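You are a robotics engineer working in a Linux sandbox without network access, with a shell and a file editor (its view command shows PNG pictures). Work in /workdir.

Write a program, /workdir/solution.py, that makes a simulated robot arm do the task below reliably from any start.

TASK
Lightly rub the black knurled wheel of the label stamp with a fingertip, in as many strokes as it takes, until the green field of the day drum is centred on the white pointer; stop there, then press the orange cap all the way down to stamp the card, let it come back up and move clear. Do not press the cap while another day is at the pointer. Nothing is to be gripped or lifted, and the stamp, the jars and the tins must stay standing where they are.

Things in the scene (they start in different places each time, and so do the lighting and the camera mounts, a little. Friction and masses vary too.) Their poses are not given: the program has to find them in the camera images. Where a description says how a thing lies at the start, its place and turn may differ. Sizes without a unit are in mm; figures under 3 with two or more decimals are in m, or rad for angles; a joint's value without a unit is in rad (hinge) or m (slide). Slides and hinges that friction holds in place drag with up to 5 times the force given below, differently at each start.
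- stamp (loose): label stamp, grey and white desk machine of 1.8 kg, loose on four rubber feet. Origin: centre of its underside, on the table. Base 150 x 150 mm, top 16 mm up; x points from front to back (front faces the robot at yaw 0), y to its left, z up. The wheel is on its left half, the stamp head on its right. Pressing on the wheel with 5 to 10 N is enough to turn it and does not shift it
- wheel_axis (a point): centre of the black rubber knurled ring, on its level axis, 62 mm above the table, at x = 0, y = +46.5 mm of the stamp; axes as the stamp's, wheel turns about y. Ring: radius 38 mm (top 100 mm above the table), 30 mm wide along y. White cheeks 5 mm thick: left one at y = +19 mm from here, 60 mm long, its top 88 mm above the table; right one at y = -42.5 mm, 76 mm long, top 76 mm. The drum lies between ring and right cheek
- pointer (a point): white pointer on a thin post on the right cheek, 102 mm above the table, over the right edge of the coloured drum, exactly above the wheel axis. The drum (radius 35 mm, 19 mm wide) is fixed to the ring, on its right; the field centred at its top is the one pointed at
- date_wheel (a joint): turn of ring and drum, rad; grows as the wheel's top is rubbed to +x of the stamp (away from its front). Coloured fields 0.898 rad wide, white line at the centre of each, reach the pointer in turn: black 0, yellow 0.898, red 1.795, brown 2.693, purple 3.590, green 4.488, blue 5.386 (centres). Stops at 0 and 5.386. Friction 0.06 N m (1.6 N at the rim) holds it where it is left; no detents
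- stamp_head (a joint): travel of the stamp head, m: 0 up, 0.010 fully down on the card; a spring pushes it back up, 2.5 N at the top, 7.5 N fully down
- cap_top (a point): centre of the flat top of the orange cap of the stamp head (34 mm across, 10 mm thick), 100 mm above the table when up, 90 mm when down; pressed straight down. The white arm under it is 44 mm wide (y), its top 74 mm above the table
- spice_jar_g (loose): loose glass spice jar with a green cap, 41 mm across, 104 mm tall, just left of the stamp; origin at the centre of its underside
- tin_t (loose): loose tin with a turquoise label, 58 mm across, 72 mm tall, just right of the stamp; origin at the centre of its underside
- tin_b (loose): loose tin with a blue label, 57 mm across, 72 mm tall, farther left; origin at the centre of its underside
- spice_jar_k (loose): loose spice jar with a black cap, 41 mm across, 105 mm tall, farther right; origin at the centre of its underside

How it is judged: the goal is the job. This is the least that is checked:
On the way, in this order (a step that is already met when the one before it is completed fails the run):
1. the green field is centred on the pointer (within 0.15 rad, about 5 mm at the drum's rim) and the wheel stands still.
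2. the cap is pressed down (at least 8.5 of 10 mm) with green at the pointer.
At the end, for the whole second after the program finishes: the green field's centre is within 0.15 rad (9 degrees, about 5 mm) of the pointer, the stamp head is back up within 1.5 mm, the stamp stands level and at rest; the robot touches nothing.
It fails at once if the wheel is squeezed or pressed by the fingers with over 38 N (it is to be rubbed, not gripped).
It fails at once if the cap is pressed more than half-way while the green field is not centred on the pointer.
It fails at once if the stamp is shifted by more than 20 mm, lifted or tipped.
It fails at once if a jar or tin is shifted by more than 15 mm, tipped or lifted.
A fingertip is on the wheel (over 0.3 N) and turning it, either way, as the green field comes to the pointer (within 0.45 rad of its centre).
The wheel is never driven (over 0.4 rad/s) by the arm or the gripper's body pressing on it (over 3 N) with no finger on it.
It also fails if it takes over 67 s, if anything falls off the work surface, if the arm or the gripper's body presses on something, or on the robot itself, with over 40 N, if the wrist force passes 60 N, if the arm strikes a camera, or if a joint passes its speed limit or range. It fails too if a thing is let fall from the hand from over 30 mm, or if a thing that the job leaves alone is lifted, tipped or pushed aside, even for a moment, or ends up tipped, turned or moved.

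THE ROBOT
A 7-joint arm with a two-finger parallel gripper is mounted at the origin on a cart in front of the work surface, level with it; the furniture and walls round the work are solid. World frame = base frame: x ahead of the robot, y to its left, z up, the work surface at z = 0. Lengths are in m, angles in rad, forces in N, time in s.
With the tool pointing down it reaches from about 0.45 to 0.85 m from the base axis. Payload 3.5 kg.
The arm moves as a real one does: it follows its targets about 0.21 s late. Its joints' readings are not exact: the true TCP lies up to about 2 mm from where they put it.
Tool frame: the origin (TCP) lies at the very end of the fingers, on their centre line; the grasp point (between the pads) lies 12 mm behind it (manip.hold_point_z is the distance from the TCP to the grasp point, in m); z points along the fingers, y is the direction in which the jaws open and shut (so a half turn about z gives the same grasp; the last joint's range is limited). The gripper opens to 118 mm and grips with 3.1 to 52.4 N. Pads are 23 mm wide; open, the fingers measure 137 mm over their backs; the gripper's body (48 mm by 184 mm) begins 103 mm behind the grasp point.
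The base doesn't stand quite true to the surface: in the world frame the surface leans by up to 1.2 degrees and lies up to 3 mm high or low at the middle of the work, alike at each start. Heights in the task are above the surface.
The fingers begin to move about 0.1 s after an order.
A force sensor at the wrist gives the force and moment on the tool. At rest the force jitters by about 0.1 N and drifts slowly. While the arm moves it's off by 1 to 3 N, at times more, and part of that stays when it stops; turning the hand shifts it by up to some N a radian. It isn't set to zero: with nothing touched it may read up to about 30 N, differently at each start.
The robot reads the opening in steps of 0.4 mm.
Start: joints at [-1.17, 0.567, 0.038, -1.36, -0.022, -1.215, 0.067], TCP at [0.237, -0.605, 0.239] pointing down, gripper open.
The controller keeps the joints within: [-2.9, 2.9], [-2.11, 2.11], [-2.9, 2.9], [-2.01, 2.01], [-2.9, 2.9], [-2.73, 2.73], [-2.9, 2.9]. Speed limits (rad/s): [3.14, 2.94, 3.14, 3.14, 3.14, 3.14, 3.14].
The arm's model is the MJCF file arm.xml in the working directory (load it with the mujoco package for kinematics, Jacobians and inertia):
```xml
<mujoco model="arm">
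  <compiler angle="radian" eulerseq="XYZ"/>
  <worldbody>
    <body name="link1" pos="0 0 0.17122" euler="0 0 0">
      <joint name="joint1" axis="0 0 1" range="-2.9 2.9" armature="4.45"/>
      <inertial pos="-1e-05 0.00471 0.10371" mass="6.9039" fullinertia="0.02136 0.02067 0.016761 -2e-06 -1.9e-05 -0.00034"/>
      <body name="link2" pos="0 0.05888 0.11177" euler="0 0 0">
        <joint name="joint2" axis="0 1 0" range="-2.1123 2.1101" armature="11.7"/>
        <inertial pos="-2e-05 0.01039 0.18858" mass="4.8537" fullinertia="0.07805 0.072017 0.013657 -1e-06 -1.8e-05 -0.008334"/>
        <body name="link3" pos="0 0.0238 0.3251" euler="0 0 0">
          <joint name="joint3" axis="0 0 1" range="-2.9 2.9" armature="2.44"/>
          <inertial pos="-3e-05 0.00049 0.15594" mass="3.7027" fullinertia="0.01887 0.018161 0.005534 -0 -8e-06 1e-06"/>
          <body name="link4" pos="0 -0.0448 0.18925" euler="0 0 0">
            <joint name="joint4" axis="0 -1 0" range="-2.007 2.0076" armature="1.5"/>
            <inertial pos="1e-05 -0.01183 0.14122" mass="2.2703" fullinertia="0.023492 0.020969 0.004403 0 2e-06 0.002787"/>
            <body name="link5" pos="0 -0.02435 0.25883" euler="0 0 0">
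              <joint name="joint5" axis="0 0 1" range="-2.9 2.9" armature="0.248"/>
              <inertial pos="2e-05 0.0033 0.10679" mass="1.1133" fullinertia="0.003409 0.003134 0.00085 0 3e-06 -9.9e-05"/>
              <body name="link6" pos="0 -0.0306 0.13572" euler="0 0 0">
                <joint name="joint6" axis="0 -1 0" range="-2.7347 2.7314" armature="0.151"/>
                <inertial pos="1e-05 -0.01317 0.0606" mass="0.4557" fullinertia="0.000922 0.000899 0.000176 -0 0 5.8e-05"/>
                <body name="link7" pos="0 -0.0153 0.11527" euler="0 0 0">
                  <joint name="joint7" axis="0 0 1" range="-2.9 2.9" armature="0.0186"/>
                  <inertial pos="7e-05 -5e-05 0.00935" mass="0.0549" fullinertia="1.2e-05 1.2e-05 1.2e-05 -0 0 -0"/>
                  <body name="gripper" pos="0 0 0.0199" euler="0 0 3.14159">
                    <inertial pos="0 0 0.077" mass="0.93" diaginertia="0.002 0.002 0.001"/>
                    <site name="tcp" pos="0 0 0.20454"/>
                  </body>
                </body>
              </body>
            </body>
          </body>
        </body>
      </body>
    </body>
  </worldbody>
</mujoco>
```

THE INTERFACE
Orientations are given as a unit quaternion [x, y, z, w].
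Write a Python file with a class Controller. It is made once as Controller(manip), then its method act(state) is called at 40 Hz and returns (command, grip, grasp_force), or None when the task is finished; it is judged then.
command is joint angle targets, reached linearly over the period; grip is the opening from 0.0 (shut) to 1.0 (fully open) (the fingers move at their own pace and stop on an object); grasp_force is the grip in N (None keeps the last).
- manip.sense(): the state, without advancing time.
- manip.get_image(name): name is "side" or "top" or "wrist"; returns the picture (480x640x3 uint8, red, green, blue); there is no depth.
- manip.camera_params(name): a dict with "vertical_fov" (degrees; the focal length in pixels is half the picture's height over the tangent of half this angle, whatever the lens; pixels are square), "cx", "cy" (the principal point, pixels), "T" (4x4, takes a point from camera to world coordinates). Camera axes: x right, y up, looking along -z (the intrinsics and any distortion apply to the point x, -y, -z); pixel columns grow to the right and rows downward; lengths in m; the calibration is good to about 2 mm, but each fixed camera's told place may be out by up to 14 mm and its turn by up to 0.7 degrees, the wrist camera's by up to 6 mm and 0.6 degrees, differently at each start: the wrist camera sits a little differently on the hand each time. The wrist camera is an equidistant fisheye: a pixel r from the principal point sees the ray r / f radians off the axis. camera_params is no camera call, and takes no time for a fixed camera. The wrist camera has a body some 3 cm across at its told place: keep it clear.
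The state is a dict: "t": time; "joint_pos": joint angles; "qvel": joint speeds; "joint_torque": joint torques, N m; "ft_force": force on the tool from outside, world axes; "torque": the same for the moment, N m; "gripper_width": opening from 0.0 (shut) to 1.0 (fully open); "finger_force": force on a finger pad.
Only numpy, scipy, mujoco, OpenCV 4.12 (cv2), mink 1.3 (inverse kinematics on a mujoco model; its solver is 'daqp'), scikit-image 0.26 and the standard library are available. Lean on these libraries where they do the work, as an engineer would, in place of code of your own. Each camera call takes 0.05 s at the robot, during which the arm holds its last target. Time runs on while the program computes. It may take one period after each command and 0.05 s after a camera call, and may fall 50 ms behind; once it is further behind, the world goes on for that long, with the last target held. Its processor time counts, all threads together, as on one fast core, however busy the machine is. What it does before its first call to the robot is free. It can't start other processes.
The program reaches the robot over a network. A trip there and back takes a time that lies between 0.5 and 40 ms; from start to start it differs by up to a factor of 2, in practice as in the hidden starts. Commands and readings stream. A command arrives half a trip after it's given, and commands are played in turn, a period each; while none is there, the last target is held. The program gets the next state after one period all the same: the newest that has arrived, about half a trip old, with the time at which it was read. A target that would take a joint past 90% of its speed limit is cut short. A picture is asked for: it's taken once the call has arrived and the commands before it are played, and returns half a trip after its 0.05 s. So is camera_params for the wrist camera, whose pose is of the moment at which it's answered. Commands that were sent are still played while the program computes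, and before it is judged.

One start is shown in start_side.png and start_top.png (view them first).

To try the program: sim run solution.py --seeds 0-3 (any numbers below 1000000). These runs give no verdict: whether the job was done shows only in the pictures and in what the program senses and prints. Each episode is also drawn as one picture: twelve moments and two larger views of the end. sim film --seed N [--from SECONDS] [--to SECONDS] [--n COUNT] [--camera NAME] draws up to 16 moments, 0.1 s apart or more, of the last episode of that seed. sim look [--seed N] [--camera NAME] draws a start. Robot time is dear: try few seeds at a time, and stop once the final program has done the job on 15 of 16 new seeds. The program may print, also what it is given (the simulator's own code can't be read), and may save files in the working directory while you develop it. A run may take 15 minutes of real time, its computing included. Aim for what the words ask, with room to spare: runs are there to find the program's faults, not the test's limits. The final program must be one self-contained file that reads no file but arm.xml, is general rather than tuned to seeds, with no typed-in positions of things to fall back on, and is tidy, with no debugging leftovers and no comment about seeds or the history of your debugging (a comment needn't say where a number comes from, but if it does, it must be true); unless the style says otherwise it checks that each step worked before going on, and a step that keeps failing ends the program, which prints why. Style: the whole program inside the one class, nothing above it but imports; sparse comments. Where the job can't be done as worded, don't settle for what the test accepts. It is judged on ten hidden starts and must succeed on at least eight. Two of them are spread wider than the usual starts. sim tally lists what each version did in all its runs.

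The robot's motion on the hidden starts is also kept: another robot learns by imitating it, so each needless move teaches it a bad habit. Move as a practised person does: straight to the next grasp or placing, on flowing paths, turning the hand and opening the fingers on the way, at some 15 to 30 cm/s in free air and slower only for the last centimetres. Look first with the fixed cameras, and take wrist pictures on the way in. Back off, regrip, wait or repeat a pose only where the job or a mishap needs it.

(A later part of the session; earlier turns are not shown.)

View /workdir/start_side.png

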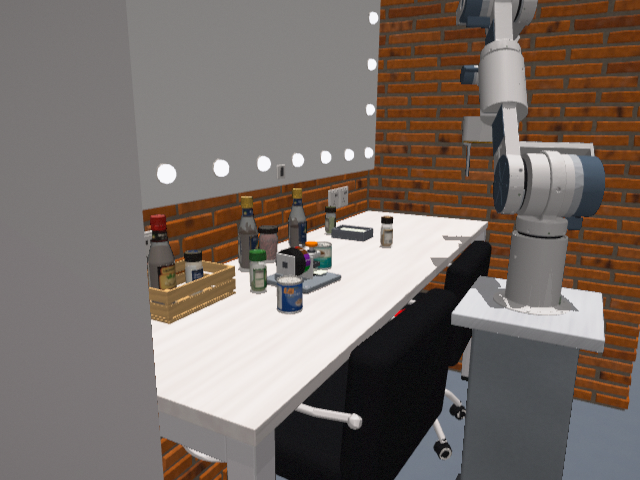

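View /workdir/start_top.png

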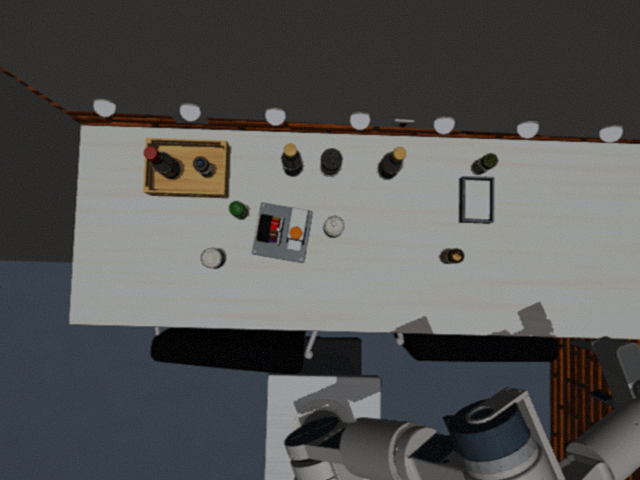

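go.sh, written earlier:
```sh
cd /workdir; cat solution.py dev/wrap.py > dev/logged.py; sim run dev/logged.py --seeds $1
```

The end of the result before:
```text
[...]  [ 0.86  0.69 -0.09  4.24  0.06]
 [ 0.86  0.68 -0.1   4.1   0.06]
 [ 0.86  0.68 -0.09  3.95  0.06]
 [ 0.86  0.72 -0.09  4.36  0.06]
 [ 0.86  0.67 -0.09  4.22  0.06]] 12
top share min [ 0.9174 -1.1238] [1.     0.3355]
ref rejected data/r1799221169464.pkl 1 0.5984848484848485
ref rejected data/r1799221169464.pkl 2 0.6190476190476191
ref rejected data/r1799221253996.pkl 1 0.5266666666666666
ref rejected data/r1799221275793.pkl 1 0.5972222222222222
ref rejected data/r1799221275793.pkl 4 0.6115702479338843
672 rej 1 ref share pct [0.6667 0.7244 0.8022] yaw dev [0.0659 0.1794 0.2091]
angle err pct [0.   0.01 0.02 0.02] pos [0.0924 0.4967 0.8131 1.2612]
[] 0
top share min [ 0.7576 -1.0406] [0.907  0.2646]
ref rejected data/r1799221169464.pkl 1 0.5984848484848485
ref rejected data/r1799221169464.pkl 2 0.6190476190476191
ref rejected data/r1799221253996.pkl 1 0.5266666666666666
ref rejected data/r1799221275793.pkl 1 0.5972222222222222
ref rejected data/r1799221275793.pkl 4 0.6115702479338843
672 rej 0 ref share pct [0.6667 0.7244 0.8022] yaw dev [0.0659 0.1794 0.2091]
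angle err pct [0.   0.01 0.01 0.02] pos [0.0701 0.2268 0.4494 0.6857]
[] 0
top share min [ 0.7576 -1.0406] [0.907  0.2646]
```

```bash
cd /workdir; cat > dev/ev2.py <<'E'
import sys,inspect,textwrap;sys.path[:0]=['dev','.'];from common import *
import solution;from solution import Controller
src=textwrap.dedent(inspect.getsource(Controller.fit_edges)).replace("    return motion,","    self.dbg=(edges,errors(motion),weight,found,view_of(motion))\n    return motion,")
ns=dict(vars(solution));exec(src,ns);Controller.fit_edges=ns['fit_edges']
c=Controller.__new__(Controller);G={};o=[]
for f in sorted(glob.glob('data/r*'))[4:]:
    P=pickle.load(open(f,'rb'))['pics'];Ss=np.array([p['stamp'] for p in P[2:]]);S0=np.median(Ss,0);S0[:3,:3]=Rot.from_matrix(S0[:3,:3]).as_matrix()
    for i,p in enumerate(P):
        if not i: continue
        a=c.measure(p['im'],p['pose'],p['lens'],S0,[0.01,0.01,0.01,0.005,0.005,0.05],(10,6,4,3),p['unb']);E,e,w,fo,v=c.dbg
        for r,ee,ww in zip(E,e,w):
            x,y,z=r[:3]*1e3
            k='cap%d'%z if r[7]==1 else 'drumsil%+d'%np.sign(r[4]) if r[7]==-1 else ('ringL' if y>61 else 'ringsil%+d'%np.sign(r[4])) if r[6]==-1 else 'drumR' if z>20 else 'back%d'%z if x>74 else 'front' if x<-74 else 'left' if y>74 else 'right'
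            G.setdefault(k,[]).append((ee,ww))
        ok=(abs(e)<1.2)&(w>.3)
        if ok.mean()<.68 and len(o)<6:
            u=c.project(np.array([[0,0,.04]]),v,p['lens'])[0].astype(int);uv=c.project(E[:,:3],v,p['lens'])
            o.append(draw(p['im'],[(uv[ok],(0,255,0)),(uv[~ok],(255,0,255))],(np.clip(u[0]-150,0,340),np.clip(u[1]-150,0,180),300,300),2))
for k,v in sorted(G.items()):
    v=np.array(v);s=v[:,1]>.3;print(k,len(v),'strong %.2f'%s.mean(),'err pct',np.round(np.percentile(v[s,0],[10,50,90]),2),'in %.2f'%(s&(abs(v[:,0])<1.2)).mean())
while len(o)<6:o.append(np.zeros((600,600,3),np.uint8))
cv2.imwrite('pics/w.png',np.vstack([np.hstack(o[:3]),np.hstack(o[3:])])[...,::-1])
E
python dev/ev2.py
```

View /workdir/pics/w.png

```text
back16 928 strong 0.99 err pct [-0.2  -0.01  0.22] in 0.97
back4 620 strong 0.94 err pct [-0.23  0.01  0.74] in 0.88
cap100 1244 strong 1.00 err pct [-0.77 -0.17  0.28] in 0.96
cap90 1246 strong 1.00 err pct [-2.21 -1.21  0.34] in 0.48
drumR 1424 strong 0.99 err pct [-1.05  0.05  0.88] in 0.89
drumsil+1 712 strong 0.20 err pct [-2.77 -2.06 -1.2 ] in 0.02
drumsil-1 658 strong 0.34 err pct [-2.98 -1.68 -0.14] in 0.13
front 1091 strong 1.00 err pct [-0.24 -0.01  0.21] in 0.98
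left 913 strong 0.99 err pct [-0.31 -0.02  0.19] in 0.95
right 428 strong 0.99 err pct [-0.3  -0.05  0.12] in 0.95
ringL 1416 strong 1.00 err pct [-0.19  0.09  1.62] in 0.87
ringsil+1 712 strong 1.00 err pct [-0.28 -0.05  0.19] in 0.98
ringsil-1 304 strong 1.00 err pct [-0.01  0.14  0.41] in 1.00
```

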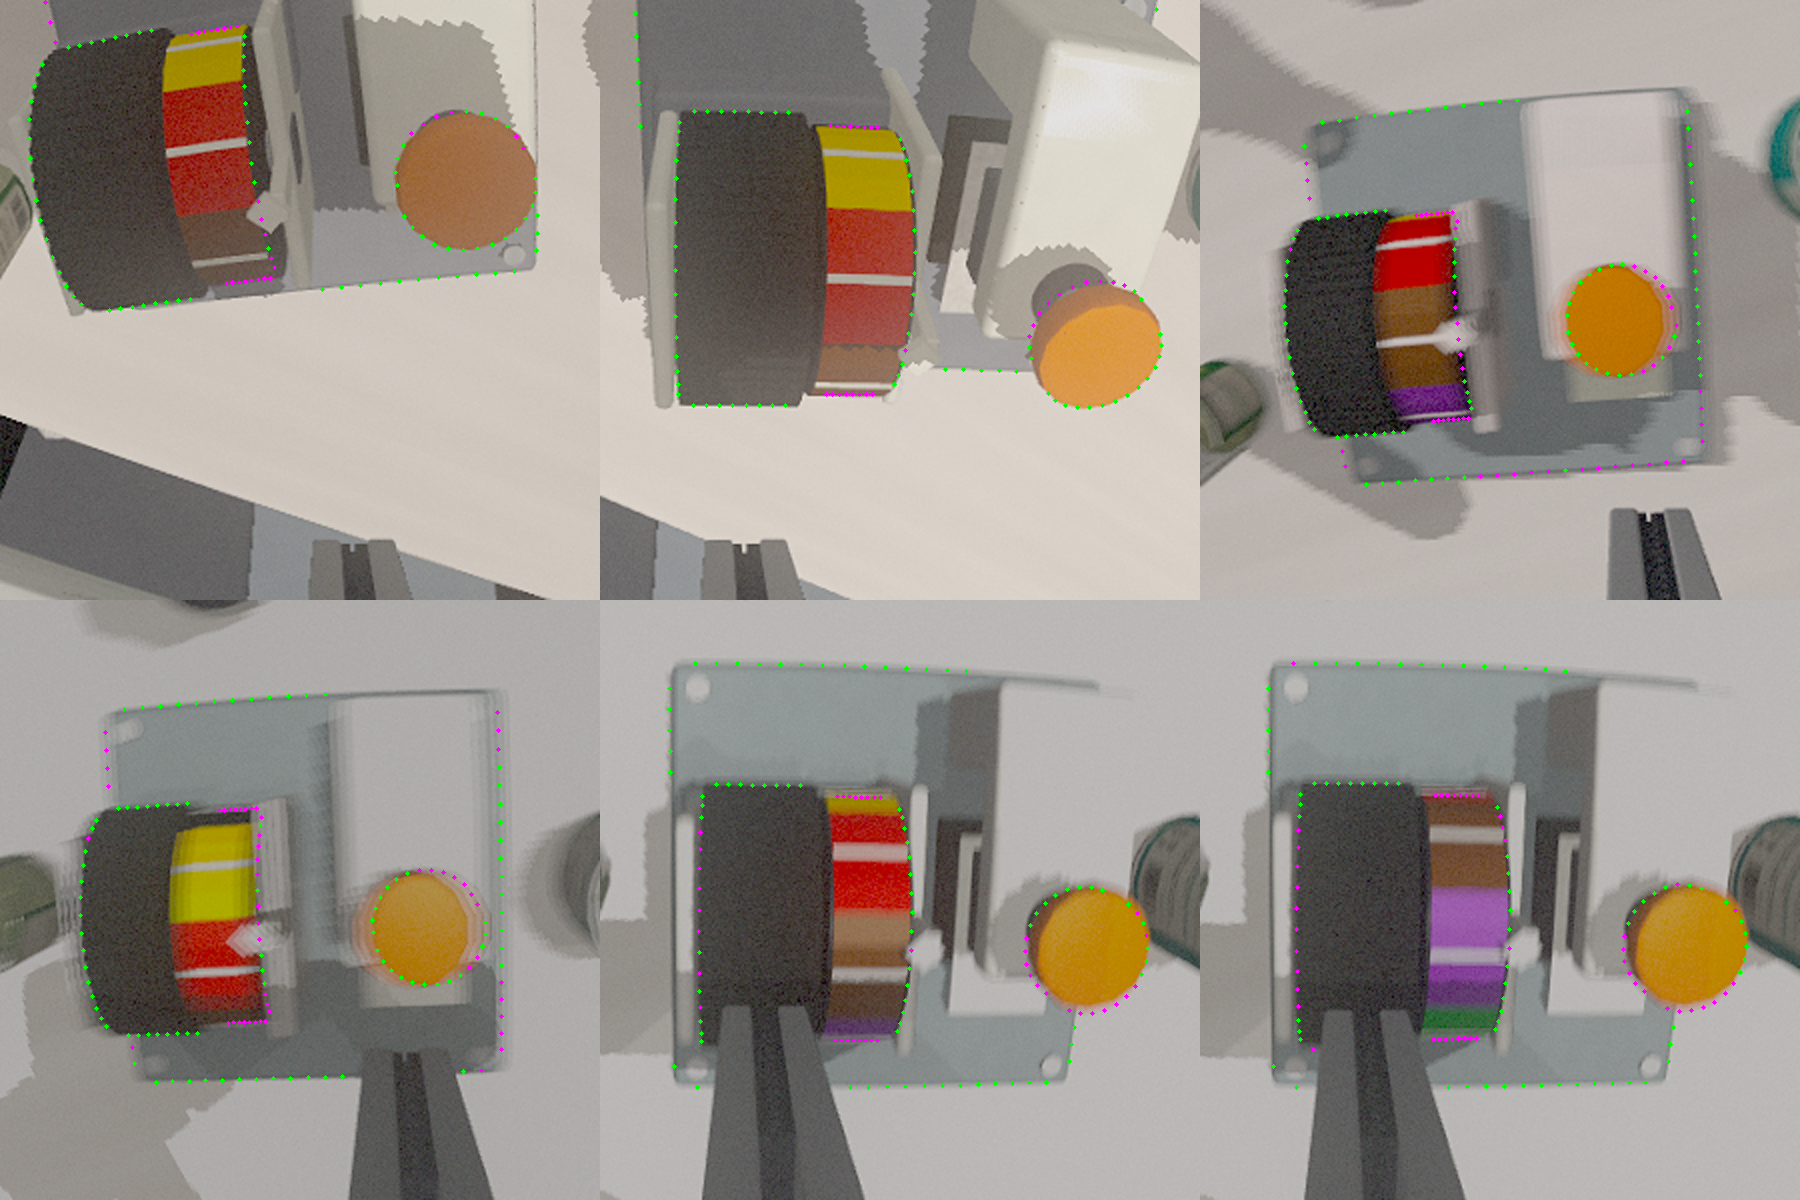

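```bash
cd /workdir; python - <<'E'
import sys;sys.path.insert(0,'dev');from ed import Ed
e=Ed()
e.rep("(0, -1))):","(0, 1))):")
e.rep("> 0, 2] -= 0.010","> 0, 2] -= 0.008")
e.rep("np.abs(errors(motion)) < 1.2","np.abs(errors(motion)) < 1.5")
e.rep("(10, 5, 3), self.unblocked)","(10, 6, 4, 3), self.unblocked, least_share)")
e.rep("guess, spread, reaches, unblocked):","guess, spread, reaches, unblocked, least_share):")
e.rep("share < 0.62 or","share < least_share or")
e.rep("(4, 2), np.ones_like(self.unblocked))","(4, 2), np.ones_like(self.unblocked), 0.6)")
e.rep("def glance(self):","def glance(self, least_share=0.7):")
e.rep("angle = self.glance()\n        if angle is None:\n            yield from self.glide(goal)","angle = self.glance(least_share=0.5)  # taken at speed, so it may be blurred\n        if angle is None:\n            yield from self.glide(goal)")
e.rep("self.hover(way) + [0, 0, 0.025]","self.hover(way) + [0, 0, 0.03]")
e.rep('''        yield from self.glide(self.hover(np.sign(self.GREEN - angle)), arrive=[0, 0, -1],
                              end_speed=0.02, attitude=attitude)
''','''        yield from self.glide(self.hover(np.sign(self.GREEN - angle)), arrive=[0, 0, -1],
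                              end_speed=0.03, attitude=attitude, ease=0.3)
''')
e.rep('''    def hover(self, way):
        return self.on_wheel(way, self.stroke_range(way)[0], 0.015)''','''    def hover(self, way, gap=0.009):
        return self.on_wheel(way, self.stroke_range(way)[0], gap)''')
e.rep('''        start, goal = self.target, self.hover(way)
        ahead, up''','''        start = self.target
        ahead, up''')
e.rep("goal + 0.016 * up, goal], 0.16, 0.03)","self.hover(way, 0.028), self.hover(way)], 0.16, 0.03, ease=0.3)")
e.rep("short=0.0, accel=ACCEL):","short=0.0, accel=ACCEL, ease=None):")
e.rep('''        """Runs along a Bezier curve, carrying on at the present speed, up to `short` from its end."""''','''        """Runs along a Bezier curve from the present speed, up to `short` from its end.

        `ease` draws out the slowing down, so that the lagging arm is slow enough for a sharp picture.
        """''')
e.rep('''            now = min(now + accel * self.DT, speed, braking)
''','''            if ease:
                braking = min(braking, end_speed + (arc[-1] - done) / ease)
            now = min(now + accel * self.DT, speed, braking)
''')
e.save()
w=Ed('dev/wrap.py');w.rep("unb=a[-1]","unb=a[-2]");w.save()
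E
sed -i "s/\['unb'\])/['unb'],.6)/g" dev/ev.py dev/ev2.py; python dev/ev.py solution "(10,6,4,3)"; python dev/ev2.py
```

```text
ref rejected data/r1799221253996.pkl 1 0.58
704 rej 0 ref share pct [0.6944 0.8321 0.9413] yaw dev [0.0652 0.2855 0.4376]
angle err pct [0.   0.01 0.01 0.01] pos [0.0577 0.2365 0.5023 0.7024]
[] 0
top share min [ 0.8545 -1.0301] [1.     0.4723]
back16 928 strong 0.99 err pct [-0.19 -0.    0.28] in 0.97
back4 620 strong 0.94 err pct [-0.22  0.05  0.79] in 0.88
cap100 1244 strong 1.00 err pct [-0.71 -0.13  0.29] in 0.97
cap39 8 strong 1.00 err pct [-0.01  0.13  0.23] in 1.00
cap41 8 strong 1.00 err pct [-0.26 -0.04  0.04] in 1.00
cap42 16 strong 1.00 err pct [-0.42 -0.01  0.33] in 1.00
cap43 8 strong 1.00 err pct [-1.07 -0.91 -0.54] in 0.88
cap44 8 strong 1.00 err pct [-0.74 -0.59 -0.45] in 1.00
cap46 8 strong 1.00 err pct [0.07 0.14 0.2 ] in 1.00
cap47 16 strong 0.81 err pct [-2.35 -2.1  -1.85] in 0.06
cap48 8 strong 1.00 err pct [-0.57 -0.36 -0.13] in 1.00
cap50 16 strong 1.00 err pct [-1.76 -1.08 -0.44] in 0.50
cap51 8 strong 1.00 err pct [-0.88 -0.58 -0.2 ] in 1.00
cap52 8 strong 1.00 err pct [-1.03 -0.84 -0.46] in 1.00
cap53 48 strong 0.88 err pct [-1.06 -0.17  0.07] in 0.88
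cap54 48 strong 0.83 err pct [-0.81 -0.3   0.09] in 0.81
cap55 40 strong 0.80 err pct [-0.88 -0.31 -0.04] in 0.80
cap56 48 strong 1.00 err pct [-2.12 -0.23 -0.12] in 0.83
cap57 24 strong 1.00 err pct [-0.85 -0.53 -0.23] in 1.00
cap58 120 strong 0.93 err pct [-0.56 -0.02  0.25] in 0.93
cap59 120 strong 0.87 err pct [-2.27 -0.69  0.21] in 0.57
cap60 32 strong 0.53 err pct [0.05 0.2  0.55] in 0.50
cap61 48 strong 0.38 err pct [-0.02  0.24  0.74] in 0.35
cap62 40 strong 0.82 err pct [-3.02 -0.96  0.93] in 0.42
cap65 32 strong 1.00 err pct [-1.69 -0.14  0.05] in 0.75
cap66 8 strong 1.00 err pct [0.23 0.45 0.63] in 1.00
cap67 24 strong 0.46 err pct [-0.21 -0.09  0.05] in 0.46
cap70 8 strong 1.00 err pct [-0.37 -0.24 -0.08] in 1.00
cap71 56 strong 1.00 err pct [-0.65  0.23  0.72] in 0.95
cap72 40 strong 0.97 err pct [-2.19  0.11  0.76] in 0.82
cap73 32 strong 1.00 err pct [-3.03 -0.1   0.06] in 0.84
cap74 168 strong 0.95 err pct [-1.95  0.17  0.93] in 0.76
cap75 55 strong 0.85 err pct [-1.23  0.32  1.15] in 0.67
cap76 20 strong 1.00 err pct [-2.79 -2.22 -1.48] in 0.00
cap77 66 strong 1.00 err pct [-2.46 -0.08  1.01] in 0.79
cap78 32 strong 1.00 err pct [-0.71 -0.07  0.15] in 1.00
cap79 31 strong 1.00 err pct [-0.83 -0.18  0.15] in 1.00
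cap80 24 strong 1.00 err pct [0.14 0.29 0.6 ] in 1.00
cap82 24 strong 1.00 err pct [-2.03 -0.04  0.14] in 0.67
cap85 18 strong 1.00 err pct [0.25 0.52 0.65] in 1.00
cap86 6 strong 1.00 err pct [0.53 0.73 0.89] in 1.00
cap88 8 strong 1.00 err pct [0.14 0.23 0.27] in 1.00
cap89 32 strong 1.00 err pct [-0.97  0.63  0.99] in 1.00
cap91 6 strong 1.00 err pct [-3.03 -3.02 -0.74] in 0.00
cap92 1246 strong 1.00 err pct [-0.69 -0.03  0.71] in 0.93
drumR 1424 strong 0.99 err pct [-1.06  0.08  0.89] in 0.88
front 1091 strong 1.00 err pct [-0.3  -0.02  0.22] in 0.98
left 913 strong 0.99 err pct [-0.39 -0.05  0.21] in 0.94
right 428 strong 0.99 err pct [-0.31 -0.05  0.12] in 0.95
ringL 1416 strong 1.00 err pct [-0.23  0.07  1.6 ] in 0.87
ringsil+1 712 strong 1.00 err pct [-0.27 -0.03  0.2 ] in 0.98
ringsil-1 304 strong 1.00 err pct [-0.06  0.13  0.55] in 1.00
```

```bash
cd /workdir; sed -i 's/mink.FrameTask("tcp", "site", 1.0, 0.5)/mink.FrameTask("tcp", "site", 1.0, 0.05)/' solution.py; cat > dev/kin.py <<'E'
import sys;sys.path[:0]=['dev','.'];from common import *
from solution import Controller
d=pickle.load(open(sorted(glob.glob('data/g*'))[0],'rb'))
class M:
    def sense(s):return d['s']
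class C(Controller):
    def look_from_top(s): s.stamp=S;return 1.
    def glance(s,least_share=0):return 1.
    def run(s):
        yield from s.approach()
        for a in np.linspace(*s.stroke_range(1),30): yield s.on_wheel(1,a,0)
        yield from s.glide(s.world(s.CAP-[.01,0,.01]))
for x,y,yaw in[(x,y,w) for x,y in((.37,0),(.4,0),(.38,.25),(.38,-.2),(.65,.25),(.65,-.2)) for w in(-45,0,45)]:
    S=se3([x,y,0,0,0,np.radians(yaw)]);c=C(M());st=dict(d['s']);Q=[];E=[]
    while (r:=c.act(st)) is not None:
        st=dict(st,joint_pos=r[0],t=st['t']+.025);Q.append(r[0]);T=fk(r[0]);E.append((np.linalg.norm(T[:3,3]-c.target)*1e3,np.degrees(np.linalg.norm(Rot.from_matrix(T[:3,:3].T@Rot.from_euler('xyz',[np.pi,*c.attitude]).as_matrix()).as_rotvec()))))
    Q=np.array(Q);print(x,y,yaw,'lean %.2f q4 %.3f'%(c.lean,Q[:,3].min()),'err mm/deg',np.round(np.max(E,0),1),'vmax %.2f'%(abs(np.diff(Q[:-50],axis=0)).max()*40),'q3',np.round(np.ptp(Q[:,2]),2))
E
python dev/kin.py
(cat solution.py dev/wrap.py dev/stress.py; echo "OFFS=(.5,0);LEAN=.42") > dev/s1.py; sim run dev/s1.py --seeds 16 > o1.txt; grep -v "look" o1.txt
sh dev/go.sh 15,11 > out.txt; cat out.txt;  python dev/sum.py $(grep -ho "data/r[0-9]*.pkl" o1.txt out.txt); python dev/pl.py $(grep -ho "data/r[0-9]*.pkl" o1.txt out.txt|head -2)
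```

View /workdir/pics/p.png

```text
0.37 0 -45 lean 0.58 q4 -1.981 err mm/deg [0. 0.] vmax 0.70 q3 0.0
0.37 0 0 lean 0.56 q4 -1.917 err mm/deg [0. 0.] vmax 0.74 q3 0.0
0.37 0 45 lean 0.58 q4 -1.992 err mm/deg [0.  0.2] vmax 2.04 q3 0.49
0.4 0 -45 lean 0.56 q4 -1.916 err mm/deg [0. 0.] vmax 0.67 q3 0.0
0.4 0 0 lean 0.44 q4 -1.924 err mm/deg [0. 0.] vmax 0.73 q3 0.0
0.4 0 45 lean 0.58 q4 -1.992 err mm/deg [0. 0.] vmax 1.33 q3 0.14
0.38 0.25 -45 lean 0.58 q4 -1.964 err mm/deg [0. 0.] vmax 0.59 q3 0.0
0.38 0.25 0 lean 0.28 q4 -1.924 err mm/deg [0. 0.] vmax 0.67 q3 0.0
0.38 0.25 45 lean 0.28 q4 -1.970 err mm/deg [0. 0.] vmax 0.73 q3 0.0
0.38 -0.2 -45 lean 0.30 q4 -1.937 err mm/deg [0. 0.] vmax 0.72 q3 0.0
0.38 -0.2 0 lean 0.44 q4 -1.942 err mm/deg [0. 0.] vmax 0.72 q3 0.0
0.38 -0.2 45 lean 0.58 q4 -1.992 err mm/deg [0.  0.2] vmax 3.55 q3 0.71
0.65 0.25 -45 lean 0.00 q4 -1.793 err mm/deg [0. 0.] vmax 0.54 q3 0.0
0.65 0.25 0 lean 0.00 q4 -1.790 err mm/deg [0. 0.] vmax 0.61 q3 0.0
0.65 0.25 45 lean 0.00 q4 -1.794 err mm/deg [0. 0.] vmax 0.62 q3 0.0
0.65 -0.2 -45 lean 0.00 q4 -1.617 err mm/deg [0. 0.] vmax 0.59 q3 0.0
0.65 -0.2 0 lean 0.00 q4 -1.663 err mm/deg [0. 0.] vmax 0.64 q3 0.0
0.65 -0.2 45 lean 0.00 q4 -1.657 err mm/deg [0. 0.] vmax 0.63 q3 0.0
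seed 16: ran (23.83 s)
  peaks (forces smoothed over 0.04 s; joint_speed as a share of its limit): {'wrist_N': 26.06, 'joint_speed': 0.2}
  printed:
      TARGET 4.99
       stroke 1.48 rad 7.5 False True way 1.0 drag 8.3
       stroke 1.27 rad 7.5 True True way 1.0 drag 9.4
       stroke 0.10 rad 7.5 True True way 1.0 drag 8.1
      TARGET 4.49
       stroke 0.47 rad 7.5 True True way -1.0 drag 6.6
       stroke 0.30 rad 10.0 True True way -1.0 drag 6.4
       stroke 0.14 rad 12.5 True True way -1.0 drag 6.3
       cap None
    Green is at the pointer and the card is stamped.
    /workdir/data/r1799221469693.pkl lean 0.42 minq4 -1.838 pad share 1.00 maxF wheel 26.9 cap 11.6
seed 16 drawn, picture: /workdir/pics/film_27_16.png
1 run
seed 15: ran (16.58 s)
  peaks (forces smoothed over 0.04 s; joint_speed as a share of its limit): {'wrist_N': 16.48, 'joint_speed': 0.17}
  printed:
    t 0.00 look [600.8 137.8   0. ] [ -0.     0.   -20.69] angle 1.51 score 0.84 share 0.99 cpu 0.011 
    t 3.53 look [603.5 136.5  -4.1] [  2.69   0.1  -21.69] angle 1.50 score 0.86 share 0.70 cpu 0.015 
    t 4.19 look [602.3 131.5  -1.3] [ -0.23   0.41 -21.56] angle 1.49 score 0.88 share 0.82 cpu 0.014 
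       stroke 1.06 rad 7.5 False True way 1.0 drag 7.1
    t 6.80 look [601.7 131.5  -1.3] [ -0.13   0.3  -21.46] angle 2.46 score 0.87 share 0.91 cpu 0.013 
       stroke 1.06 rad 7.5 False True way 1.0 drag 7.6
    t 9.43 look [601.5 131.6  -1.4] [  0.     0.33 -21.46] angle 3.48 score 0.82 share 0.82 cpu 0.014 
       stroke 1.01 rad 7.5 True True way 1.0 drag 7.4
    t 11.79 look [6.017e+02 1.315e+02 1.000e-01] [ -0.07   0.32 -21.52] angle 4.52 score 0.88 share 0.94 cpu 0.012 
       cap None
    Green is at the pointer and the card is stamped.
    /workdir/data/r1799221492897.pkl lean 0.00 minq4 -1.803 pad share 0.86 maxF wheel 16.1 cap 11.3
seed 11: ran (12.97 s)
  peaks (forces smoothed over 0.04 s; joint_speed as a share of its limit): {'wrist_N': 19.05, 'joint_speed': 0.18}
  printed:
    t 0.00 look [503.7 -64.1  -0. ] [ -0.     0.   -14.39] angle 2.69 score 0.86 share 0.85 cpu 0.009 
    t 2.71 look [520.5 -63.4  -1.4] [  1.42   0.09 -14.52] angle 2.67 score 0.88 share 0.79 cpu 0.016 
    t 3.41 look [521.2 -64.6   0.8] [ -0.52   0.19 -14.29] angle 2.66 score 0.90 share 0.96 cpu 0.013 
       stroke 1.08 rad 7.5 False True way 1.0 drag 8.1
    t 6.14 look [521.  -64.7   1.1] [ -0.57   0.09 -14.22] angle 3.68 score 0.77 share 0.96 cpu 0.014 
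       stroke 0.81 rad 7.5 True True way 1.0 drag 6.5
    t 8.40 look [521.2 -64.9   2. ] [-5.600e-01 -1.000e-02 -1.424e+01] angle 4.53 score 0.80 share 0.92 cpu 0.016 
       cap None
    Green is at the pointer and the card is stamped.
    /workdir/data/r1799221488562.pkl lean 0.02 minq4 -1.935 pad share 1.00 maxF wheel 18.9 cap 18.7
seed 11 drawn, picture: /workdir/pics/film_29_11.png
seed 15 drawn, picture: /workdir/pics/film_29_15.png
2 run
xy [ 0.443 -0.042] yaw   2 lean 0.42 a0 2.62 err -0.03 touches 7 T 22.5 F mean 8.4 max 27 | share 0.92 score 0.78 shift 0.4 travel 10.1 q4 -1.838 ['H15-16 S216 V173', 'H9-13 S156 V112']
xy [0.602 0.131] yaw -22 lean 0.00 a0 1.50 err +0.03 touches 4 T 15.2 F mean 8.5 max 16 | share 0.70 score 0.82 shift 0.6 travel 10.0 q4 -1.803 ['H16-19 S174 V174', 'H16-18 S206 V141']
xy [ 0.521 -0.065] yaw -14 lean 0.02 a0 2.67 err +0.04 touches 3 T 11.6 F mean 8.1 max 19 | share 0.79 score 0.77 shift 0.4 travel 10.3 q4 -1.935 ['H10-12 S221 V167', 'H13-15 S255 V156']
```

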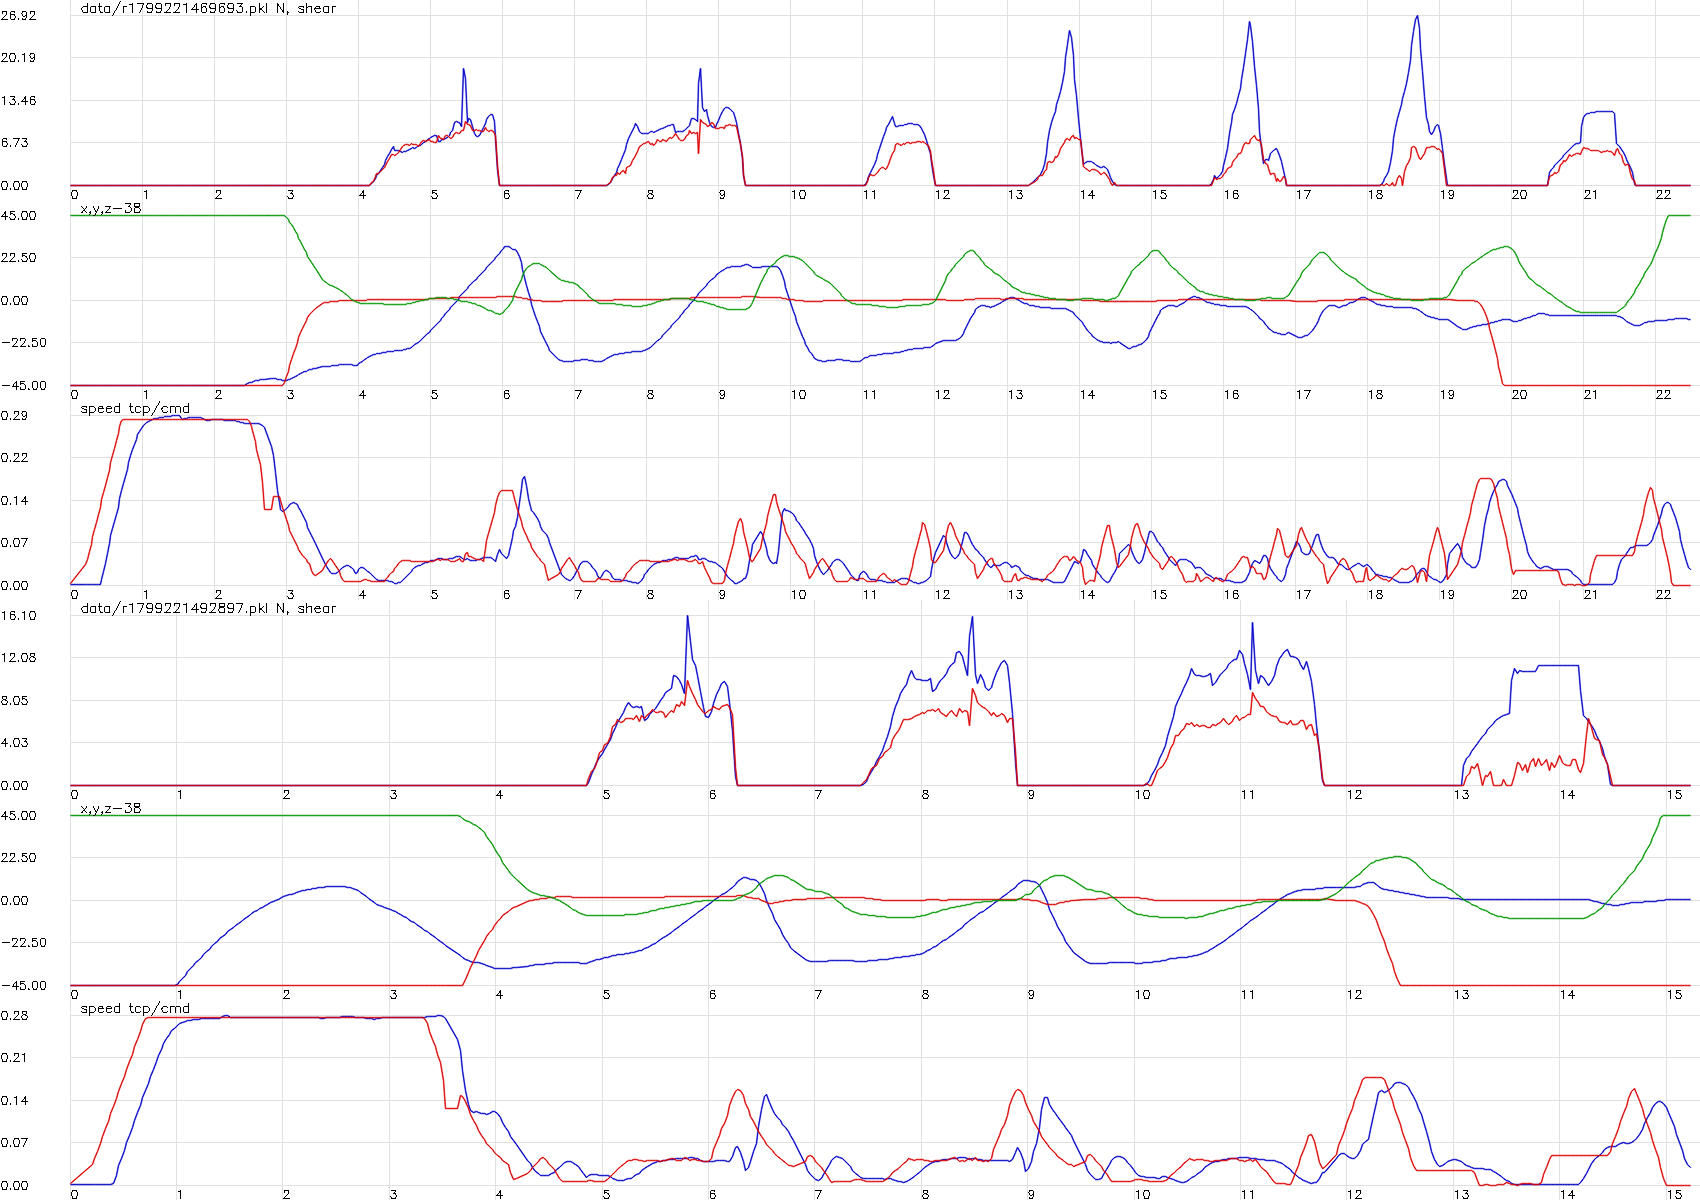

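```bash
cd /workdir; python dev/tr.py data/r1799221469693.pkl 12.7 14.5; python - <<'E'
import sys;sys.path[:0]=['dev','.'];from common import *
L=[l for l in pickle.load(open('data/r1799221469693.pkl','rb'))['log'] if 12.8<l['t']<14.4][::3]
for l in L: print('%.2f'%l['t'],np.round((l['qc']-L[0]['joint_pos'])[[1,3,5]]*1e3,1),np.round((l['joint_pos']-L[0]['joint_pos'])[[1,3,5]]*1e3,1),round(2*l['finger_force'],1))
E
```

```text
12.72 s   -0.5   0.0  47.5 ||   -1.7  -0.0  54.0 ||   -2.5   0.7  55.7 || F   0.0 [0. 0. 0.]
12.77 s   -0.5   0.0  45.4 ||   -1.2  -0.0  52.6 ||   -3.1   0.7  54.1 || F   0.0 [-0.3 -0.4  0.3]
12.82 s   -0.8   0.0  43.3 ||   -1.0  -0.0  51.3 ||   -2.5   0.7  52.6 || F   0.0 [-0.4  0.1  0.2]
12.87 s   -1.4   0.0  41.7 ||   -0.8  -0.0  49.9 ||   -1.6   0.6  51.2 || F   0.0 [-0.6  0.3  0.5]
12.92 s   -2.1   0.0  40.9 ||   -0.7  -0.0  48.3 ||   -0.6   0.5  49.9 || F   0.0 [-0.5  0.5  0.3]
12.97 s   -2.5   0.0  40.7 ||   -0.8  -0.0  46.5 ||    0.4   0.5  48.3 || F   0.0 [-0.2  0.2  0.5]
13.02 s   -2.8   0.0  40.7 ||   -1.0  -0.0  44.8 ||    1.4   0.5  46.7 || F   0.0 [-0.7 -0.2  0.4]
13.07 s   -3.1   0.0  40.7 ||   -1.4  -0.0  43.5 ||    2.1   0.6  45.2 || F   0.0 [-0.1  0.1  0.6]
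13.12 s   -3.4   0.0  40.0 ||   -1.8  -0.0  42.6 ||    1.6   0.6  43.8 || F   0.0 [-0.2  0.1  0.1]
13.17 s   -3.7   0.0  39.8 ||   -2.2  -0.0  42.0 ||    0.4   0.6  42.7 || F   0.0 [-0.3 -0.2  0.3]
13.22 s   -4.0   0.0  39.3 ||   -2.5  -0.0  41.5 ||   -0.6   0.5  42.0 || F   0.0 [-0.2 -0.1  0.4]
13.27 s   -4.3   0.0  38.8 ||   -2.8  -0.0  41.0 ||   -1.4   0.5  41.5 || F   0.0 [-0.2  0.1  0.5]
13.32 s   -4.6   0.0  38.3 ||   -3.1  -0.0  40.6 ||   -2.0   0.5  41.0 || F   0.0 [-0.3  0.   0.4]
13.37 s   -4.9   0.0  38.0 ||   -3.4  -0.0  40.1 ||   -2.4   0.5  40.6 || F   0.5 [-0.   0.3  1. ]
13.42 s   -5.2   0.0  37.6 ||   -3.7  -0.0  39.6 ||   -2.8   0.5  40.2 || F   1.1 [ 0.7 -0.   1.5]
13.47 s   -5.5   0.0  37.3 ||   -4.1  -0.0  39.2 ||   -3.1   0.5  39.8 || F   1.7 [1.2 0.2 2.1]
13.52 s   -5.8   0.0  37.2 ||   -4.4  -0.0  38.7 ||   -3.3   0.5  39.4 || F   3.2 [2.  0.1 3.5]
13.57 s   -6.2   0.0  37.8 ||   -4.7  -0.0  38.4 ||   -3.5   0.4  39.0 || F   6.7 [3.2 0.8 7.2]
13.62 s   -7.0   0.0  38.4 ||   -5.0  -0.0  38.0 ||   -3.6   0.3  38.6 || F  10.0 [ 4.1  1.4 10. ]
13.67 s   -8.1   0.0  38.8 ||   -5.3  -0.0  37.8 ||   -3.6   0.3  38.4 || F  11.7 [ 4.9  1.7 11.7]
13.72 s   -9.6   0.0  39.5 ||   -5.6  -0.0  37.9 ||   -3.7   0.3  38.3 || F  13.7 [ 5.8  1.8 13.5]
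13.77 s  -11.5   0.0  40.4 ||   -6.2  -0.0  38.1 ||   -3.8   0.3  38.1 || F  16.2 [ 7.5  2.  15.9]
13.82 s  -13.5   0.0  41.7 ||   -6.9  -0.0  38.3 ||   -3.9   0.3  37.9 || F  20.1 [ 9.   2.6 19.5]
13.87 s  -15.5   0.0  43.1 ||   -8.0  -0.0  38.8 ||   -4.7   0.2  37.7 || F  24.5 [ 9.3  3.1 23.9]
13.92 s  -17.5   0.0  42.3 ||   -9.3  -0.0  39.4 ||   -6.2   0.2  37.7 || F  20.4 [ 8.2  3.6 20.3]
13.97 s  -19.5   0.0  41.1 ||  -10.8  -0.0  40.3 ||   -8.1   0.1  37.9 || F  14.2 [ 6.8  4.  14.3]
14.02 s  -21.0   0.0  39.8 ||  -12.5  -0.0  41.2 ||   -9.9   0.1  38.2 || F   7.3 [6.2 3.8 7.5]
14.07 s  -22.0   0.0  38.6 ||  -14.3  -0.0  41.4 ||  -12.5  -0.2  38.6 || F   3.2 [ 2.4 -1.   3.7]
14.12 s  -22.0   0.0  38.5 ||  -16.2  -0.0  41.2 ||  -15.3  -0.3  38.8 || F   3.8 [1.3 0.2 4.5]
14.17 s  -22.0   0.0  38.2 ||  -17.8  -0.0  40.6 ||  -17.7  -0.4  38.6 || F   3.6 [1.4 0.5 4.5]
14.22 s  -22.0   0.0  37.8 ||  -19.2  -0.0  39.9 ||  -19.4  -0.5  38.3 || F   3.3 [1.1 0.6 4.3]
14.27 -  -22.0  -0.0  39.1 ||  -20.1  -0.0  39.4 ||  -20.6  -0.5  38.1 || F   2.9 [0.8 0.4 3.8]
14.32 -  -22.0  -0.0  41.6 ||  -20.7  -0.0  39.0 ||  -21.4  -0.5  37.9 || F   2.8 [0.6 0.4 3.5]
14.37 -  -22.0  -0.0  45.5 ||  -21.1  -0.0  38.7 ||  -21.8  -0.6  37.8 || F   2.8 [0.5 0.6 3.6]
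14.42 -  -22.0  -0.0  50.5 ||  -21.4  -0.0  39.0 ||  -22.0  -0.6  37.9 || F   1.7 [0.3 0.5 2.2]
14.47 -  -22.0  -0.0  54.9 ||  -21.6  -0.0  40.2 ||  -22.0  -0.6  38.4 || F   0.6 [-0.6  0.5  0.7]
12.82 [11.7 -6.4 23.9] [0. 0. 0.] 0.0
12.89 [ 13.2 -10.6  29.7] [2.7 0.  6.1] 0.0
12.97 [ 12.9 -13.2  31.9] [ 5.8  0.  12.5] 0.0
13.04 [ 12.3 -14.5  32.6] [ 9.   0.  19.1] 0.0
13.12 [ 12.6 -16.2  34.6] [11.3 -2.8 24.6] 0.0
13.19 [ 12.7 -17.8  36.3] [12.2 -7.2 28. ] 0.0
13.27 [ 13.2 -19.6  38.6] [ 12.2 -10.6  30.5] 0.0
13.34 [ 13.5 -21.4  40.6] [ 12.2 -13.3  32.9] 0.2
13.42 [ 13.5 -23.   42.3] [ 12.2 -15.5  35.3] 1.1
13.49 [ 13.5 -24.6  43.9] [ 12.2 -17.5  37.6] 2.2
13.57 [ 12.  -25.7  43.5] [ 12.4 -19.   39.8] 6.7
13.64 [  9.1 -28.9  43.8] [ 12.7 -19.9  41.4] 10.9
13.72 [  4.9 -34.4  45. ] [ 12.7 -20.8  42.6] 13.7
13.79 [ -1.3 -41.5  46. ] [ 12.6 -21.7  43.8] 18.1
13.87 [ -8.5 -48.6  45.9] [ 12.5 -23.5  44.3] 24.5
13.94 [-10.2 -58.2  53.8] [ 10.7 -28.2  44.5] 16.8
14.02 [-11.  -66.4  61.2] [  6.6 -35.4  47.2] 7.3
14.09 [-10.6 -69.9  65.1] [  2.3 -44.3  48.6] 3.5
14.17 [-10.  -70.2  66. ] [ -1.3 -53.4  52.3] 3.6
14.24 [-10.2 -70.1  65.8] [ -4.4 -61.   57.5] 3.1
14.32 [-15.2 -67.8  58.5] [ -6.5 -65.7  61.2] 2.8
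14.39 [-24.1 -63.4  45.1] [ -7.7 -68.1  63.3] 2.4
```

```bash
cd /workdir; python - <<'E'
import sys;sys.path.insert(0,'dev');from ed import Ed
e=Ed()
e.between("        if middle > -0.012:","    def hover",'''        return min(-0.031, middle - self.FLAT - 0.008), middle + self.FLAT

''')
e.rep('''zero, speed, goal, rest = self.state["ft_force"], 0.006, None, 0''','''zero, goal, rest = self.state["ft_force"], None, 0''')
e.rep('''        yield from self.glide(start, arrive=slant, speed=0.07, end_speed=0.008, accel=0.2)
''','''        speed = 0.006 if way > 0 else 0.012
        yield from self.glide(start, arrive=slant, speed=0.07, end_speed=1.3 * speed, accel=0.2)
''')
e.rep("np.interp(now, xs, rim) + length, end + 0.002)","np.interp(now, xs, rim) + length, end + 0.002)")
e.rep("            turn = left if last else min(reach, left - 0.4)\n","            turn = left - self.RUN_ON if last else min(reach, left - 0.4)\n")
e.rep("    TOLERANCE = 0.07\n","    TOLERANCE = 0.07\n    RUN_ON = 0.02  # the wheel turns this much further as the finger lifts off\n")
e.rep("load > 0.75 * self.PRESS_FORCE","load > self.STOP_FORCE")
e.rep("    RUB_FORCE, PRESS_FORCE, MAX_FORCE = 7.5, 15.0, 30.0\n","    RUB_FORCE, PRESS_FORCE, MAX_FORCE = 7.5, 15.0, 30.0\n    STOP_FORCE = 10.0  # more than the head's spring can give: the head is on the card\n")
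e.rep("[0, 0, 2e-3, 0, 0, 0, 0]","[0, 0, 0.2, 0, 0, 0, 0]")
e.between("            motion = least_squares(","        return motion, np.mean",'''            def residuals(motion):
                # A Cauchy loss on the edges only; the prior keeps its full weight.
                scaled = weight * errors(motion) / (reach / 6)
                return np.r_[reach / 6 * np.sign(scaled) * np.sqrt(np.log1p(scaled ** 2)), motion / spread]

            motion = least_squares(residuals, motion, x_scale=spread, max_nfev=4).x
''')
e.rep("def glance(self, least_share=0.7):","def glance(self, blurred=False):")
e.rep("self.glance(least_share=0.5)  # taken at speed, so it may be blurred","self.glance(blurred=True)")
e.rep('''        angle = self.measure(image, pose, self.wrist_lens, guess, [0.01, 0.01, 0.01, 0.005, 0.005, 0.05],
''','''        tilt, least_share = (0.001, 0.5) if blurred else (0.005, 0.7)
        angle = self.measure(image, pose, self.wrist_lens, guess, [0.01, 0.01, 0.01, tilt, tilt, 0.05],
''')
e.save()
E
sed -i 's/def glance(s,least_share=0)/def glance(s,blurred=0)/' dev/kin.py; python dev/kin.py | head -12; python dev/ev.py solution "(10,6,4,3)"; python - <<'E'
import sys;sys.path[:0]=['dev','.']
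src=open('dev/off.py').read().split("e=pickle")[0];exec(src)
E
```

```text
0.37 0 -45 lean 0.58 q4 -1.981 err mm/deg [0. 0.] vmax 0.70 q3 0.0
0.37 0 0 lean 0.56 q4 -1.917 err mm/deg [0. 0.] vmax 0.74 q3 0.0
0.37 0 45 lean 0.58 q4 -1.992 err mm/deg [1.4 8.2] vmax 0.87 q3 0.0
0.4 0 -45 lean 0.56 q4 -1.916 err mm/deg [0. 0.] vmax 0.68 q3 0.0
0.4 0 0 lean 0.44 q4 -1.924 err mm/deg [0. 0.] vmax 0.74 q3 0.0
0.4 0 45 lean 0.58 q4 -1.992 err mm/deg [0.4 2.2] vmax 0.90 q3 0.0
0.38 0.25 -45 lean 0.58 q4 -1.964 err mm/deg [0. 0.] vmax 0.59 q3 0.0
0.38 0.25 0 lean 0.28 q4 -1.924 err mm/deg [0. 0.] vmax 0.67 q3 0.0
0.38 0.25 45 lean 0.28 q4 -1.969 err mm/deg [0. 0.] vmax 0.73 q3 0.0
0.38 -0.2 -45 lean 0.30 q4 -1.937 err mm/deg [0. 0.] vmax 0.72 q3 0.0
0.38 -0.2 0 lean 0.44 q4 -1.942 err mm/deg [0. 0.] vmax 0.73 q3 0.0
0.38 -0.2 45 lean 0.58 q4 -1.992 err mm/deg [ 1.6 10.4] vmax 0.96 q3 0.0
848 rej 0 ref share pct [0.6    0.775  0.9403] yaw dev [0.0538 0.313  0.4712]
angle err pct [0.   0.01 0.01 0.02] pos [0.1102 0.4103 1.564  3.9823]
[[ 0.6   0.79  0.    1.67 -0.22]
 [ 0.6   0.77  0.    1.62 -0.22]
 [ 0.6   0.77  0.    1.72 -0.22]
 [ 0.6   0.75 -0.01  1.58 -0.22]
 [ 0.6   0.78  0.    1.7  -0.22]
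 [ 0.6   0.76  0.    1.64 -0.22]
 [ 0.6   0.75 -0.01  1.74 -0.22]
 [ 0.6   0.77 -0.01  1.54 -0.22]
 [ 0.71  0.62 -0.01  2.58  0.16]
 [ 0.66  0.62  0.02  3.98  0.38]] 10
top share min [ 0.8545 -0.9243] [1.     0.6916]
  fit [-2.614  -3.2293  1.1048  0.0341  0.435  -0.0342] 1.0
  fit [ 0.5759  0.0431  0.001   0.0012  0.0009 -0.5198] 0.93
  wheel (np.float64(1.0599999999999994), np.float64(0.8643836201134133))
[0.5092 0.0728 0.    ] [ 0.0013  0.0009 12.4775] 0.01703190803527832 0.01783013343811035
  fit [-0.8453 -3.9853 -1.5523 -0.0233  0.0173 -0.454 ] 1.0
  fit [ 0.594   0.6349  0.0007  0.0003 -0.0007 -1.0921] 0.89
  wheel (np.float64(1.4999999999999991), np.float64(0.900225909094286))
[0.4738 0.0653 0.    ] [ 0.0003 -0.0007 -8.0977] 0.014733076095581055 0.013515949249267578
  fit [-0.814   0.0972  2.8244  0.0792  0.3464 -0.2044] 1.0
  fit [ 0.6194  0.2603  0.0011 -0.0024  0.0007 -1.5301] 0.95
  wheel (np.float64(1.0199999999999994), np.float64(0.8635050157524098))
[ 0.59   -0.0432  0.    ] [-0.0024  0.0007  5.4619] 0.014915227890014648 0.014360904693603516
  fit [ 3.5115 -2.2419  0.6018  0.039   0.2976 -0.1097] 1.0
  fit [-0.6769 -0.4476 -0.0013  0.0058 -0.0001  1.2173] 0.95
  wheel (np.float64(2.239999999999999), np.float64(0.7985727529049661))
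[ 0.4589  0.0259 -0.    ] [ 0.0058 -0.0002 33.2236] 0.015841960906982422 0.013555765151977539
  fit [-1.7262  4.502  -0.8864 -0.1079  0.1651 -0.4124] 1.0
  fit [-1.6448 -0.8357 -0.      0.0018  0.0011  1.4239] 0.98
  wheel (np.float64(1.899999999999999), np.float64(0.9144967379895919))
[ 0.4738  0.0211 -0.    ] [ 0.0019  0.001  -0.5688] 0.01447916030883789 0.012054443359375
  fit [-0.3064  2.4585 -3.7975 -0.009   0.2225  0.0468] 1.0
  fit [ 0.0461 -0.9786  0.0006  0.0022  0.0006 -0.4917] 1.0
  wheel (np.float64(2.2099999999999986), np.float64(0.8481332056212515))
[0.5364 0.0066 0.    ] [0.0022 0.0006 1.5058] 0.014475822448730469 0.01298069953918457
```

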